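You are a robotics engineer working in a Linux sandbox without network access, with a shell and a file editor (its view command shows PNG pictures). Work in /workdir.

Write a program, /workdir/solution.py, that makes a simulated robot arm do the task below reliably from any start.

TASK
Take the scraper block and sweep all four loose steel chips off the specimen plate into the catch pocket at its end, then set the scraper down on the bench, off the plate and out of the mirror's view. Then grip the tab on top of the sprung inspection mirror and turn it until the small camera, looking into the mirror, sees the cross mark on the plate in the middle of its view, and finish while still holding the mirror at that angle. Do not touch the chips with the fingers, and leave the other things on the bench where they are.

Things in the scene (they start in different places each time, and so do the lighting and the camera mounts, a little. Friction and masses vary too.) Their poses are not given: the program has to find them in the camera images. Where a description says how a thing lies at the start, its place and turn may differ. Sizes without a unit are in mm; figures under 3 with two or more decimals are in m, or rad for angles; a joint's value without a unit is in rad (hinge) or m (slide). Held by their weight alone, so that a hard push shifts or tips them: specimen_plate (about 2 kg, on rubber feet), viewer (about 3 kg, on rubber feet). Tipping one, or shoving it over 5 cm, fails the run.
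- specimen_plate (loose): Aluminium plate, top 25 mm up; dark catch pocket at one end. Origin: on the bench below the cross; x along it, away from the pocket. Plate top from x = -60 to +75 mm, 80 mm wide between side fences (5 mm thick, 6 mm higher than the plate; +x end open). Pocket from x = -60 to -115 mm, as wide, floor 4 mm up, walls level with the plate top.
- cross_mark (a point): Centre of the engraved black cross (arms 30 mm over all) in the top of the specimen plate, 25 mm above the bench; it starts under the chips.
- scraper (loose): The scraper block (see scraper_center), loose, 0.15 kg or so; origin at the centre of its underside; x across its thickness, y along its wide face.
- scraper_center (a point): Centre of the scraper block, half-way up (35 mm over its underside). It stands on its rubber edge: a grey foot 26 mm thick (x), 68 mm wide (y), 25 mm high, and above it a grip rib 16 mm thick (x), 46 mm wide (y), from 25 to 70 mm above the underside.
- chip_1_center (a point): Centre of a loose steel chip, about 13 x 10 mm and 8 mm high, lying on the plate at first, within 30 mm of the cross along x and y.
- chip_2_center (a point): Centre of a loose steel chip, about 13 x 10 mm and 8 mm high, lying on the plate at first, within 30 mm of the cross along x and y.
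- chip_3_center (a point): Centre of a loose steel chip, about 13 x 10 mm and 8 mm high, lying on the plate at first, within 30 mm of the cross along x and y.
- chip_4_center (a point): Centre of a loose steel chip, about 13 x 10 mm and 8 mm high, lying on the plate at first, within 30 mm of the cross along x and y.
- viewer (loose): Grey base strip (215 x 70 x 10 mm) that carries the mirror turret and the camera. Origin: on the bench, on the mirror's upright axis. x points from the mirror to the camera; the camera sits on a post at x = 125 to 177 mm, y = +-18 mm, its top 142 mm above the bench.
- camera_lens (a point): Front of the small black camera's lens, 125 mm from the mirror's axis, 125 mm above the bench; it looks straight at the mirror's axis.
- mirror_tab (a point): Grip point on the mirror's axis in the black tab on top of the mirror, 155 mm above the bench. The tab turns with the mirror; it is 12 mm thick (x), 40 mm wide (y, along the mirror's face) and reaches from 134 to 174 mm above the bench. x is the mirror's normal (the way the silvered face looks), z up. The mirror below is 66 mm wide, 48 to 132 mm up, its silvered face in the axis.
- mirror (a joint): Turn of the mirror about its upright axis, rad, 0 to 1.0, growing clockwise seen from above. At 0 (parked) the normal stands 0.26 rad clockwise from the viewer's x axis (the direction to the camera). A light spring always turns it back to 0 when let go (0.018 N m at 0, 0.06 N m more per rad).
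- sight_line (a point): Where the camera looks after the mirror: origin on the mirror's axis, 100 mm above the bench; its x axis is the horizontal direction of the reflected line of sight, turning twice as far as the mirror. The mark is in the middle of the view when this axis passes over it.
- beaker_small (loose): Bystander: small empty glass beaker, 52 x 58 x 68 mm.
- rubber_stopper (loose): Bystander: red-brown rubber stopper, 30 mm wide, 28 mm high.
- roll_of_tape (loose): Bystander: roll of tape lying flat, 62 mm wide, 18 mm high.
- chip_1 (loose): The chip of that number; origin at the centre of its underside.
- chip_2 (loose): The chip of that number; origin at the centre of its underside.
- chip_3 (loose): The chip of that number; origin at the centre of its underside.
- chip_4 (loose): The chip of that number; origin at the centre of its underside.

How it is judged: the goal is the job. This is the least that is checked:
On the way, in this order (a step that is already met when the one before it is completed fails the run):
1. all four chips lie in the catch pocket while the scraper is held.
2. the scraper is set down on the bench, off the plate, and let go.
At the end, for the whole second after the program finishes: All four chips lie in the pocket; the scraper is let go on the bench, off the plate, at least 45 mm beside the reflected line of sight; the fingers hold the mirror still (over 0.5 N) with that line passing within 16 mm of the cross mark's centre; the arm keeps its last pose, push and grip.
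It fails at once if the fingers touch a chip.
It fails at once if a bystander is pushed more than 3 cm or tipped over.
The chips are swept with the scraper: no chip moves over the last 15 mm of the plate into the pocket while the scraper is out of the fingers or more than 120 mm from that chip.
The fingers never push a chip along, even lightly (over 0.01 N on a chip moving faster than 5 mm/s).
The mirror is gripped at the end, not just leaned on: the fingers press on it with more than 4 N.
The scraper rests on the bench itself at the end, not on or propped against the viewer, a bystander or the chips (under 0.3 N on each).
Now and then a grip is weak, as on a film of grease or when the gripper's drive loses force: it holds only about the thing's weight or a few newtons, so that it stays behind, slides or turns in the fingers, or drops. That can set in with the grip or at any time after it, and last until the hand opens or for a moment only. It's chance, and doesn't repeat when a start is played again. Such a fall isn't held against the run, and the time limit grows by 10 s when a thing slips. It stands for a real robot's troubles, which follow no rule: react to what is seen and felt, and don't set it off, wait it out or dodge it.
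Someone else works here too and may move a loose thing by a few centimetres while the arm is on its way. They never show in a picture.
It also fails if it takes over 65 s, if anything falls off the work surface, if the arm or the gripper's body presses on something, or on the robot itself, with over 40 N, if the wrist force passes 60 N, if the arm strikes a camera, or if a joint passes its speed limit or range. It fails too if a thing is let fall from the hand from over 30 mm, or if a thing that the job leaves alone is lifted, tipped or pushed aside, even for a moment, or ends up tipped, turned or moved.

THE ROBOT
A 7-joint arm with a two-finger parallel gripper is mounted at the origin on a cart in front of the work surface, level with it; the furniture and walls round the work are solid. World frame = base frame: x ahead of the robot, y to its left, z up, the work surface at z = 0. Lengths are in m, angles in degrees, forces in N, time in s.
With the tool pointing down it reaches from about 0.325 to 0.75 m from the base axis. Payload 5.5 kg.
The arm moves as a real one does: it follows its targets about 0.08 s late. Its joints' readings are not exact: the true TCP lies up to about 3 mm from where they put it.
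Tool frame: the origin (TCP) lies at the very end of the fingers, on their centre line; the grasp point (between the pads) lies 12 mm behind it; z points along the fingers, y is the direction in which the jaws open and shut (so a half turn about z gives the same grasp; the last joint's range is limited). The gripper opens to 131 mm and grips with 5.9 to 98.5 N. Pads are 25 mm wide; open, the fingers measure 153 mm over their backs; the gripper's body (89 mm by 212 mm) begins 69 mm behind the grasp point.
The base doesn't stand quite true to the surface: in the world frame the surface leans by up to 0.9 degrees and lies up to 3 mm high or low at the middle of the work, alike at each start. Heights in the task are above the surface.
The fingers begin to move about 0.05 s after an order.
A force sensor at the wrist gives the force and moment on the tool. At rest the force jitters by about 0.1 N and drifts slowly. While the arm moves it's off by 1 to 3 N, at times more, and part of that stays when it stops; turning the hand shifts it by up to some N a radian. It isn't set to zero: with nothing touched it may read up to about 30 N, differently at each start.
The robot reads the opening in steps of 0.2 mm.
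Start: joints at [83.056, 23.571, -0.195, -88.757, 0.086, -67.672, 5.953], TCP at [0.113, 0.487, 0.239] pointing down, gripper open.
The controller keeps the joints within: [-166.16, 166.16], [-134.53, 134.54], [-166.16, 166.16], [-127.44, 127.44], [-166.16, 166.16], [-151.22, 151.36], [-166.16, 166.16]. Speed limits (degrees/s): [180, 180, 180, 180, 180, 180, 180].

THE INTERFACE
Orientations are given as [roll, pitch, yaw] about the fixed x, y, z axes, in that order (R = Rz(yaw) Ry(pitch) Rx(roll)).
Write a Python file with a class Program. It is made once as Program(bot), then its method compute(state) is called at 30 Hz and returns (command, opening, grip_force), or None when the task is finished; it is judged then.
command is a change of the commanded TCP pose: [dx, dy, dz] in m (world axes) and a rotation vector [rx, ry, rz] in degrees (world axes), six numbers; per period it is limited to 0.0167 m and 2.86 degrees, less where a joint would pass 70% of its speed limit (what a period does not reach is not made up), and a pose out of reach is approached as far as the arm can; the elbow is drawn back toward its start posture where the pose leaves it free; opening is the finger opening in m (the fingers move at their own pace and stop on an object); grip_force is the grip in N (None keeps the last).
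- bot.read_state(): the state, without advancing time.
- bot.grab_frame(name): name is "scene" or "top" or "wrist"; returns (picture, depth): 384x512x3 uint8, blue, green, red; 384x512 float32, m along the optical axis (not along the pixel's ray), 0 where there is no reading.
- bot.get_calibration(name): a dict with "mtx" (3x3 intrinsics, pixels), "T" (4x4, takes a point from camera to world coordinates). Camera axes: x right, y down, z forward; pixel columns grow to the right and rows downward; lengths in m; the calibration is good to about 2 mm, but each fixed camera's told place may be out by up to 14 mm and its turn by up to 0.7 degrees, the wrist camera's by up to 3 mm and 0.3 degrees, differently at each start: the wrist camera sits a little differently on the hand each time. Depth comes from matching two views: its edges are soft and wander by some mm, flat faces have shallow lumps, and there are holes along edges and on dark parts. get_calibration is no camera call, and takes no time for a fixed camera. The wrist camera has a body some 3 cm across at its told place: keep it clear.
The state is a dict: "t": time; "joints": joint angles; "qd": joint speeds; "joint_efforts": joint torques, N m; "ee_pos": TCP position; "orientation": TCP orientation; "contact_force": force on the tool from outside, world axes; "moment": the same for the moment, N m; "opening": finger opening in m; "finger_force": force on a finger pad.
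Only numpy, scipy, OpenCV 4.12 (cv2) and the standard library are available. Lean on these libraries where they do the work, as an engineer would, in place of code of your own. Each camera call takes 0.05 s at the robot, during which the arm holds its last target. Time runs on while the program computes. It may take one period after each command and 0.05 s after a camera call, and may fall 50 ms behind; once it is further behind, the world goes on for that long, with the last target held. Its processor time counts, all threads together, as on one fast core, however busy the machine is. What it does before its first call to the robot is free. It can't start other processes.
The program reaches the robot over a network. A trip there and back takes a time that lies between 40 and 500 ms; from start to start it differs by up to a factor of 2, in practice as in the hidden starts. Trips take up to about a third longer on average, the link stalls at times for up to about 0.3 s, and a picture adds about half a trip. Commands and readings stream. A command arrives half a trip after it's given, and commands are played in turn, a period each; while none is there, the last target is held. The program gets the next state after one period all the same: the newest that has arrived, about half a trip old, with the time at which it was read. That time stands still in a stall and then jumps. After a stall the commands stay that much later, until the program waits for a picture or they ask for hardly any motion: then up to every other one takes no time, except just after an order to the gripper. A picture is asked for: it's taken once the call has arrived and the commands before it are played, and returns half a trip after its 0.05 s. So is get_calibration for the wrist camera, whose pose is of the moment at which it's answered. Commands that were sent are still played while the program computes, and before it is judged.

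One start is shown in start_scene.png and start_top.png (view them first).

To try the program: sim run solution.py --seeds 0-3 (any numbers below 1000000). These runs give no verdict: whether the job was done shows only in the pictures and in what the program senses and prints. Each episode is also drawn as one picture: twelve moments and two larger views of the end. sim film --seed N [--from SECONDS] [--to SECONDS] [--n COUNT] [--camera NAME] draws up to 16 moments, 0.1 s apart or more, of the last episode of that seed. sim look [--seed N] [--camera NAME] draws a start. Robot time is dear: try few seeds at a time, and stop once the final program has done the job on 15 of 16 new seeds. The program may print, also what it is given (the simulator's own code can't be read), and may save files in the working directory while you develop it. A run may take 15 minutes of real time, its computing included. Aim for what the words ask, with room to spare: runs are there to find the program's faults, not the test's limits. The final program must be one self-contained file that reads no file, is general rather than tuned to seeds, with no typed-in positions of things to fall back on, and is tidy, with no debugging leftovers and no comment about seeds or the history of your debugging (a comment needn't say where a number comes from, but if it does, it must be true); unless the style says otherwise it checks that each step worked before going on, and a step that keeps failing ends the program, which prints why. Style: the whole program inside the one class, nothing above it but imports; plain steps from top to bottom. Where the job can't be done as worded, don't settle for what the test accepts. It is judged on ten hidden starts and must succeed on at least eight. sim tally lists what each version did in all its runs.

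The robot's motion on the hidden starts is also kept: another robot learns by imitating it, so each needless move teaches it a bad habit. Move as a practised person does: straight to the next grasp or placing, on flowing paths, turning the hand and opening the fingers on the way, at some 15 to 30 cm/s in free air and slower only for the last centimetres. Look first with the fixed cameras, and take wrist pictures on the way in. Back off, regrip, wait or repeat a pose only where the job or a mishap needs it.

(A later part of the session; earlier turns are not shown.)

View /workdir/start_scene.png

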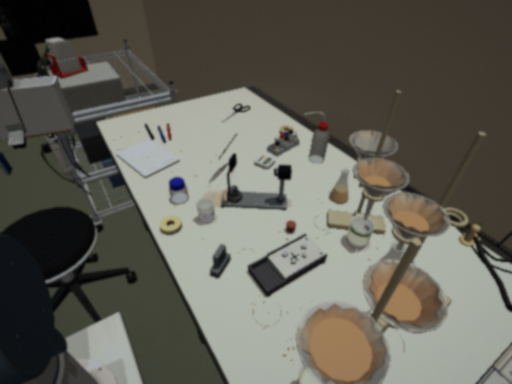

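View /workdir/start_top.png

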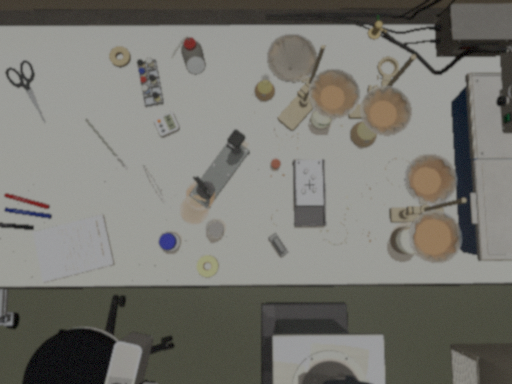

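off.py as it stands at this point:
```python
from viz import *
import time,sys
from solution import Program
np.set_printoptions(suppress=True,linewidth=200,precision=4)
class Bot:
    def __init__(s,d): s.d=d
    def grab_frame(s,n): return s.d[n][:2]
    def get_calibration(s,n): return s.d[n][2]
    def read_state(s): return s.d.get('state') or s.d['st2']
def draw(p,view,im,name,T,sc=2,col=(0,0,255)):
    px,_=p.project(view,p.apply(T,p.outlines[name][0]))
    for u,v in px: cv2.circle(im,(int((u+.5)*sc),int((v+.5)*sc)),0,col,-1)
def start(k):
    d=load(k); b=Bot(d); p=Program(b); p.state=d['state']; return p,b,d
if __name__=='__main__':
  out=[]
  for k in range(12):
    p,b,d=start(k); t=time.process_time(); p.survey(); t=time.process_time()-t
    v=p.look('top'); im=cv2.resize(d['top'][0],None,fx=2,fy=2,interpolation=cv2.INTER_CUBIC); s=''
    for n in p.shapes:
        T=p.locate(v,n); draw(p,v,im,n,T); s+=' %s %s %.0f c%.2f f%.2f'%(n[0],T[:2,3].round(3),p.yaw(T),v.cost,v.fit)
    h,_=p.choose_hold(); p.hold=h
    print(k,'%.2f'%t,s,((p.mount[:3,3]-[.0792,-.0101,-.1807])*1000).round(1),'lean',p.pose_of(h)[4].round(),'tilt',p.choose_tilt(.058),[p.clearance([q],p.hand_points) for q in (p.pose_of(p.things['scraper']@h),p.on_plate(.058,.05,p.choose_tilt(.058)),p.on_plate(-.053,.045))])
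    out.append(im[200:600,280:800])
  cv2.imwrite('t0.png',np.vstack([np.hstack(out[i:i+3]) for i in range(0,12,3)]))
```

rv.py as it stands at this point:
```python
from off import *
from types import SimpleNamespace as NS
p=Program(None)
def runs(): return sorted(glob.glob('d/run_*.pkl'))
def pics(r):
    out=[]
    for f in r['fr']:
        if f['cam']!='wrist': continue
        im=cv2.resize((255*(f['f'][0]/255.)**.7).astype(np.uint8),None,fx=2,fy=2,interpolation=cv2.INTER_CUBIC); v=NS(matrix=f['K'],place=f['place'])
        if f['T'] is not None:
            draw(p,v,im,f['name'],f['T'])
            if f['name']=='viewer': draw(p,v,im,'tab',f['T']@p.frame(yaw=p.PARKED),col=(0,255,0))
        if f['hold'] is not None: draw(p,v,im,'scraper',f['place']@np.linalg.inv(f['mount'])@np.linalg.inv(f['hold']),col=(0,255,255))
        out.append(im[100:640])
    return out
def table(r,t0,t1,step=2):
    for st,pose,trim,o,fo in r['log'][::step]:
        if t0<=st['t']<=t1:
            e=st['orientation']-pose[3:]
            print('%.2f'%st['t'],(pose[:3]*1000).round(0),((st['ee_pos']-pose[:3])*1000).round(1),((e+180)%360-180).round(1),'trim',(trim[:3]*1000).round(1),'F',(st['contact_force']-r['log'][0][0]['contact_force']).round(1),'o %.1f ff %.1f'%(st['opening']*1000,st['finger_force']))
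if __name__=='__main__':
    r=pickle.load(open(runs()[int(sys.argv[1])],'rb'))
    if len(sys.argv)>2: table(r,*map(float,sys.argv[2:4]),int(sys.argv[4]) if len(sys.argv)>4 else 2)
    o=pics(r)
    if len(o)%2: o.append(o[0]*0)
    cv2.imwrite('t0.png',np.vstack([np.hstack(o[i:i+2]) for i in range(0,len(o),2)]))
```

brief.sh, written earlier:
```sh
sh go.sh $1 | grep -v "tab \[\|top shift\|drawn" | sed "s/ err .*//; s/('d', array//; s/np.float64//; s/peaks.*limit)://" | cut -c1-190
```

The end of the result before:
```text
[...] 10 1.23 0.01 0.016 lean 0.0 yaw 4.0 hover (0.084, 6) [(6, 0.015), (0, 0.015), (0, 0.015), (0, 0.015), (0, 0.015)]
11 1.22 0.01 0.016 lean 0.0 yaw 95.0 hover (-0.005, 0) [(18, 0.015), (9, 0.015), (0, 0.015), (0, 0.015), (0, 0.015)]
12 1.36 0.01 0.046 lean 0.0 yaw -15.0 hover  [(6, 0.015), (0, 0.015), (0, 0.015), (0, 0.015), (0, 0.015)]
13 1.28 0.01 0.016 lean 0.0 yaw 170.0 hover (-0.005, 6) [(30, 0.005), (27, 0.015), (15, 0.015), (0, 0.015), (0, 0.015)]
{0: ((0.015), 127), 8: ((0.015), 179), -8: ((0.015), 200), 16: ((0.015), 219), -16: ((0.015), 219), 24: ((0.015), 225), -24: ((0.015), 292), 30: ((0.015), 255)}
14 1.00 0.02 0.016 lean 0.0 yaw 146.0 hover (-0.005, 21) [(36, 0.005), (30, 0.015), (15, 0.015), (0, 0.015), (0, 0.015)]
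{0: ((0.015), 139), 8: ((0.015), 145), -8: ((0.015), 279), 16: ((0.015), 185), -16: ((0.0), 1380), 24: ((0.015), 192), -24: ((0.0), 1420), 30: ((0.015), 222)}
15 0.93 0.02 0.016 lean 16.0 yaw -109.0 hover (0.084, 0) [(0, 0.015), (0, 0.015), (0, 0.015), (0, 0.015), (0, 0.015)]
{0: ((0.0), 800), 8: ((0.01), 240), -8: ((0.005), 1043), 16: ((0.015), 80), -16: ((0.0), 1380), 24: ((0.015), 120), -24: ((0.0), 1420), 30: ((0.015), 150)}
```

```bash
cd /workdir && cat > chk2.py <<'E'
from off import *
import cProfile,pstats
q,b,d=start(15); pr=cProfile.Profile(); pr.enable(); q.survey(); pr.disable(); pstats.Stats(pr).sort_stats('cumtime').print_stats(12)
print(q.things['scraper'][:2,3],q.yaw(q.things['scraper']),q.things['viewer'][:2,3])
for f in (0,180):
    for l in q.LEANS:
        g=q.pose_of(q.things['scraper']@q.frame(yaw=f)@q.hold_at(l)); print(f,l,g[5].round(),q.clearance([g],q.hand_points))
E
python chk2.py | cut -c1-150; nproc; uptime
```

```text
         49188 function calls in 0.545 seconds

   Ordered by: cumulative time
   List reduced from 257 to 12 due to restriction <12>

   ncalls  tottime  percall  cumtime  percall filename:lineno(function)
        1    0.001    0.001    0.545    0.545 /workdir/solution.py:119(survey)
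        3    0.003    0.001    0.379    0.126 /workdir/solution.py:727(locate)
        3    0.095    0.032    0.300    0.100 /workdir/solution.py:745(match_heights)
       12    0.111    0.009    0.151    0.013 /workdir/solution.py:767(costs_of)
        6    0.043    0.007    0.092    0.015 /workdir/solution.py:801(fit_edges)
        1    0.000    0.000    0.088    0.088 /workdir/solution.py:347(rate_leans)
       40    0.002    0.000    0.085    0.002 /workdir/solution.py:382(choose_tilt)
      224    0.002    0.000    0.058    0.000 /workdir/solution.py:312(on_plate)
      224    0.011    0.000    0.042    0.000 /workdir/solution.py:962(pose_of)
     1540    0.041    0.000    0.041    0.000 {method 'reduce' of 'numpy.ufunc' objects}
        1    0.013    0.013    0.040    0.040 /workdir/solution.py:477(start_map)
      844    0.025    0.000    0.035    0.000 /workdir/solution.py:949(frame)


[0.5183 0.1598] 160.99937662268573 [0.5714 0.3121]
0 0 -109.0 0.025
0 8 -109.0 0.025
0 -8 -109.0 0.025
0 16 -109.0 0.025
0 -16 -109.0 0.025
0 24 -109.0 0.025
0 -24 -109.0 0.02
0 30 -109.0 0.025
180 0 71.0 0.025
180 8 71.0 0.02
180 -8 71.0 0.025
180 16 71.0 0.0
180 -16 71.0 0.025
180 24 71.0 0.0
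180 -24 71.0 0.025
180 30 71.0 0.0
4
 06:25:55 up 45 min,  0 users,  load average: 0.32, 0.54, 0.71
```

```bash
cd /workdir && sh brief.sh 20,22,25
```

```text
seed 20: ran (28.19 s, 1.12 s of it while the program computed)
   {'wrist_N': 26.68, 'joint_speed': 0.35}; upsets: ['scraper was moved 26 mm at 2.3 s']
  printed:
      hold 0.016 16
    4.0 wrist scraper f0.54 ([0.5, 2.3, 0. ]), (0.4))
      refit [-0.  0.] 0.00
      hold 0.016 16
    9.7 wrist plate f0.40 ([ 19.9, -15.9,   1.3]), (-0.9))
      rib [ 1.6 -6.5  1. ]
    Scraper: it has slid in the fingers; taking it again.
      rib [ 1.6 -6.   1. ]
    11.9 wrist scraper f0.54 ([0.3, 0.6, 0. ]), (0.0))
      hold 0.016 16
    14.3 wrist plate f0.17 None
    14.6 wrist plate f0.41 ([ 0.4, -0.3, -0.2]), (-0.3))
      rib [-0.1 -2.  -1. ]
      chips [-19.0, 47.0, 21.0, -13.0]
      stroke 0.084 0.074 [(0, 0.015), (0, 0.015), (0, 0.015)]
    18.0 wrist plate f0.53 ([-0.2, -0.1, -0.4]), (0.0))
      chips []
      rib [ 1. -2.  0.]
    20.1 wrist scraper f0.56 ([-1.6,  0.5,  0.1]), (0.0))
    22.6 wrist viewer f0.22 None
    22.9 wrist viewer f0.61 ([ 18.7, -14.5,  -2.2]), (-1.6))
    23.1 top plate f0.47 ([0.8, 0.1, 0.1]), (0.1))
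      refit [-1.4 -0.6] 0.42
      refit [-1.4 -0.8] 0.08
    Done: chips in the pocket, scraper on the bench, mirror held on the cross.
    miss mm -1.0 open 0.01188 ff 11.0 t 26.8333
seed 22: ran (27.3 s, 0.89 s of it while the program computed)
   {'wrist_N': 19.43, 'joint_speed': 0.57}
  printed:
    2.5 wrist scraper f0.67 ([-2.8,  0.5,  0. ]), (1.6))
    6.7 wrist plate f0.64 ([ 4.5, -1.9,  1.3]), (0.5))
      rib [-1.6 -5.  -1. ]
    Scraper: it has slid in the fingers; taking it again.
      rib [-1.6 -5.  -1. ]
    9.2 wrist scraper f0.66 ([-0.7,  0.4, -0.4]), (0.3))
    Scraper: the grip has gone weak; taking it again.
      rib [  2.5 -17.    0. ]
    11.0 wrist scraper f0.68 ([-0.4, -0.3,  0.2]), (0.0))
    13.4 wrist plate f0.39 ([ 5.1,  0.4, -0.3]), (-0.1))
      rib [-1.1  0.  -1. ]
      chips [-26.0, 26.0, -35.0]
      stroke -0.005 0.055 [(30, 0.015), (9, 0.015), (0, 0.015)]
    18.9 wrist plate f0.66 ([-5.2,  0. ,  0. ]), (0.1))
      chips []
      rib [-1.7  0.5 -2. ]
    21.1 wrist scraper f0.66 ([-0.7, -0.9,  0. ]), (0.3))
    23.3 wrist viewer f0.68 ([ 0.5,  2.3, -0.4]), (0.3))
    23.5 top plate f0.51 ([0. , 0. , 0.1]), (0.0))
      refit [-0.2  1.4] -0.00
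    Done: chips in the pocket, scraper on the bench, mirror held on the cross.
    miss mm 0.3 open 0.01188 ff 11.0 t 25.95
seed 25: ran (21.48 s, 0.72 s of it while the program computed)
   {'wrist_N': 19.83, 'joint_speed': 0.42}
  printed:
    3.2 wrist scraper f0.67 ([ 3.6, -3.4, -0. ]), (-0.8))
    6.9 wrist plate f0.53 ([  6. , -10.1,   0.5]), (-0.3))
      rib [-1.6  1.  -1. ]
      chips [-22.0, 48.0]
      stroke -0.005 0.075 [(36, 0.01), (18, 0.015), (0, 0.015)]
    13.1 wrist plate f0.63 ([-0.2, -0.5,  0.1]), (-0.1))
      chips []
      rib [-1.6  1.  -1. ]
    15.3 wrist scraper f0.68 ([-0.4,  0.9, -0.3]), (-0.0))
    17.5 wrist viewer f0.60 ([ 7. , -3.8,  0.1]), (-0.2))
    17.7 top plate f0.46 ([-0.1, -1.7,  0.5]), (-3.0))
      refit [-0.2  1.6] 0.00
    Done: chips in the pocket, scraper on the bench, mirror held on the cross.
    miss mm 0.5 open 0.01188 ff 11.0 t 20.1167
3 run
```

```bash
cd /workdir && python - <<'E'
from rv import *
for i,fn in enumerate(runs()[-3:]):
    r=pickle.load(open(fn,'rb')); print(fn, r['things']['plate'][:2,3], r['log'][1][0]['t'],r['log'][12][0]['t'])
    if abs(r['things']['plate'][0,3]-.46)<.03:
        table(r,4.8,9.8,4)
        o=pics(r)
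        if len(o)%2: o.append(o[0]*0)
        cv2.imwrite('t0.png',cv2.resize(np.vstack([np.hstack(o[i:i+2]) for i in range(0,len(o),2)]),None,fx=.75,fy=.75))
E
ls -t pics | head -3
```

View /workdir/t0.png

```text
d/run_1799216790471774783.pkl [ 0.5868 -0.0992] 0.6167 0.975
d/run_1799216800503971432.pkl [ 0.4589 -0.1098] 0.5833 0.9583
4.83 [504. 192.  45.] [ 2.2  0.6 17.6] [0.3 0.  0.1] trim [-0.6  0.2  0.8] F [ 0.8 -3.  -0.2] o 55.9 ff 0.0
4.96 [504. 192.  41.] [ 0.4 -0.1  8.5] [-0.  -0.1 -0.1] trim [-1.   0.2  0.8] F [-0.2 -2.8 -1.4] o 55.9 ff 0.0
5.09 [504. 192.  39.] [-0.2  0.9  3.8] [-0.2  0.1 -0.3] trim [-0.9  0.   0.8] F [ 0.5 -2.5 -0.5] o 55.9 ff 0.0
5.23 [504. 192.  39.] [-0.4  0.4  0.9] [-0.1 -0.   0. ] trim [-0.8 -0.2  0.8] F [ 0.5 -3.   0.8] o 55.9 ff 0.0
5.37 [504. 192.  39.] [-1.4 -0.3 -1.3] [-0.2 -0.2  0. ] trim [-0.5 -0.2  1. ] F [ 0.3 -3.5 -0.2] o 55.1 ff 0.0
5.50 [504. 192.  39.] [-2.  -0.6 -2.5] [-0.3 -0.2 -0. ] trim [0.1 0.  1.8] F [ 0.2 -2.9 -0.3] o 30.5 ff 0.0
5.63 [504. 192.  41.] [-0.6 -0.3 -2.3] [-0.1 -0.1  0. ] trim [0.4 0.2 2.2] F [ 0.6 -2.7 -1.4] o 16.0 ff 15.0
5.77 [504. 192.  53.] [  0.2  -0.1 -12.1] [ 0.  0. -0.] trim [0.4 0.2 2.2] F [ 0.3 -2.8 -1.6] o 16.0 ff 15.0
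5.90 [504. 192.  74.] [  0.5  -0.3 -25.9] [ 0.1  0.  -0.2] trim [0.4 0.2 2.2] F [ 0.5 -3.1 -2.3] o 16.0 ff 15.0
6.03 [504. 188.  92.] [ -3.    4.3 -25.7] [-0.3  0.  -2.8] trim [0.4 0.2 2.2] F [-1.5 -4.2 -3.2] o 16.0 ff 15.0
6.17 [505. 177.  97.] [-2.1 13.7 -7. ] [ 0.1  0.1 -8.4] trim [0.4 0.2 2.2] F [ 0.5 -1.6  1.2] o 16.0 ff 15.0
6.30 [506. 164.  97.] [-2.1 17.3  2.7] [  0.2   0.  -11.7] trim [0.4 0.2 2.2] F [-0.9 -1.1  0.6] o 16.0 ff 11.5
6.38 [507. 151.  97.] [-2.7 23.6  3.9] [  0.2   0.1 -16.4] trim [0.4 0.2 2.2] F [-0.7 -1.7 -2. ] o 16.0 ff 15.0
6.38 [508. 137.  97.] [-3.6 37.1  3.9] [  0.1   0.1 -26. ] trim [0.4 0.2 2.2] F [-0.7 -1.7 -2. ] o 16.0 ff 15.0
6.69 [509. 124.  97.] [-2.5 35.5  5. ] [  0.3   0.1 -25.4] trim [0.4 0.2 2.2] F [-0.5 -1.7 -1.9] o 16.0 ff 15.0
6.83 [510. 110.  97.] [-2.8 38.7  4.5] [  0.2   0.1 -25.9] trim [0.4 0.2 2.2] F [ 1.  -2.2 -1.9] o 16.0 ff 15.0
6.96 [510.  97.  97.] [-2.4 38.2  4. ] [  0.1   0.  -26.7] trim [0.4 0.2 2.2] F [-0.2 -3.7 -0.7] o 16.0 ff 15.0
7.10 [511.  83.  96.] [-2.3 37.2  3.8] [  0.1  -0.  -26.1] trim [0.4 0.2 2.2] F [ 1.4 -2.3 -2.6] o 16.0 ff 15.0
7.23 [512.  70.  96.] [-2.3 37.2  3.7] [  0.1  -0.  -26.1] trim [0.4 0.2 2.2] F [ 3.8 -0.3 -1.9] o 16.0 ff 15.0
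7.37 [513.  56.  96.] [-2.3 37.3  3.6] [  0.   -0.  -26.1] trim [0.4 0.2 2.2] F [ 1.7 -1.6 -2.1] o 16.0 ff 15.0
7.50 [514.  43.  96.] [-2.2 37.5  3.5] [  0.   -0.  -26.1] trim [0.4 0.2 2.2] F [ 2.8 -1.9 -0.2] o 16.0 ff 15.0
7.63 [515.  29.  96.] [-2.2 37.6  3.4] [ -0.   -0.  -26.1] trim [0.4 0.2 2.2] F [ 3.5 -2.4 -3.3] o 16.0 ff 15.0
7.77 [516.  16.  96.] [-2.1 37.6  3.3] [ -0.   -0.  -26.1] trim [0.4 0.2 2.2] F [ 1.5  0.4 -1. ] o 16.0 ff 15.0
7.90 [517.   2.  96.] [ 0.7 38.2  4.3] [  0.   -0.3 -26.2] trim [0.4 0.2 2.2] F [ 1.5  0.5 -1. ] o 16.0 ff 15.0
8.03 [518. -11.  96.] [-0.1 38.2  3.2] [ -0.   -0.1 -26.2] trim [0.4 0.2 2.2] F [ 2.1  0.7 -1.5] o 16.0 ff 15.0
8.16 [519. -25.  96.] [-2.6 38.7  0.7] [  0.1   0.4 -26.8] trim [0.4 0.2 2.2] F [ 2.8  1.1 -1.4] o 16.0 ff 15.0
8.30 [520. -38.  96.] [-2.3 37.6  0.7] [  0.1   0.3 -26.2] trim [0.4 0.2 2.2] F [ 0.8 -1.2 -1. ] o 16.0 ff 15.0
8.43 [521. -52.  95.] [-1.8 39.3  0.6] [  0.2   0.2 -26.1] trim [0.4 0.2 2.2] F [ 0.5  0.3 -2. ] o 16.0 ff 15.0
8.57 [521. -65.  95.] [-1.2 41.6  0.3] [  0.3   0.1 -25.8] trim [0.4 0.2 2.2] F [ 0.3 -0.5 -3.3] o 16.0 ff 15.0
8.70 [522. -77.  95.] [-1.  40.7  0.5] [  0.3   0.  -24.9] trim [0.4 0.2 2.2] F [ 0.2 -0.3 -2.9] o 16.0 ff 15.0
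8.83 [523. -86.  95.] [-0.3 36.6  0.6] [  0.2  -0.  -21.6] trim [0.4 0.2 2.2] F [-1.8  1.5 -1.5] o 16.0 ff 15.0
8.97 [523. -90.  95.] [ 0.5 26.7  0.8] [  0.2  -0.1 -14.8] trim [0.4 0.2 2.2] F [-1.2  1.  -2.1] o 16.0 ff 15.0
9.10 [523. -90.  95.] [ 1.2 15.1  1.1] [ 0.2 -0.1 -6.9] trim [ 0.2 -0.   2.1] F [ 0.1 -0.  -2.1] o 16.0 ff 15.0
d/run_1799216805134874245.pkl [0.6271 0.0018] 0.5583 0.9167
film_54_25.png
film_54_22.png
film_54_20.png
```

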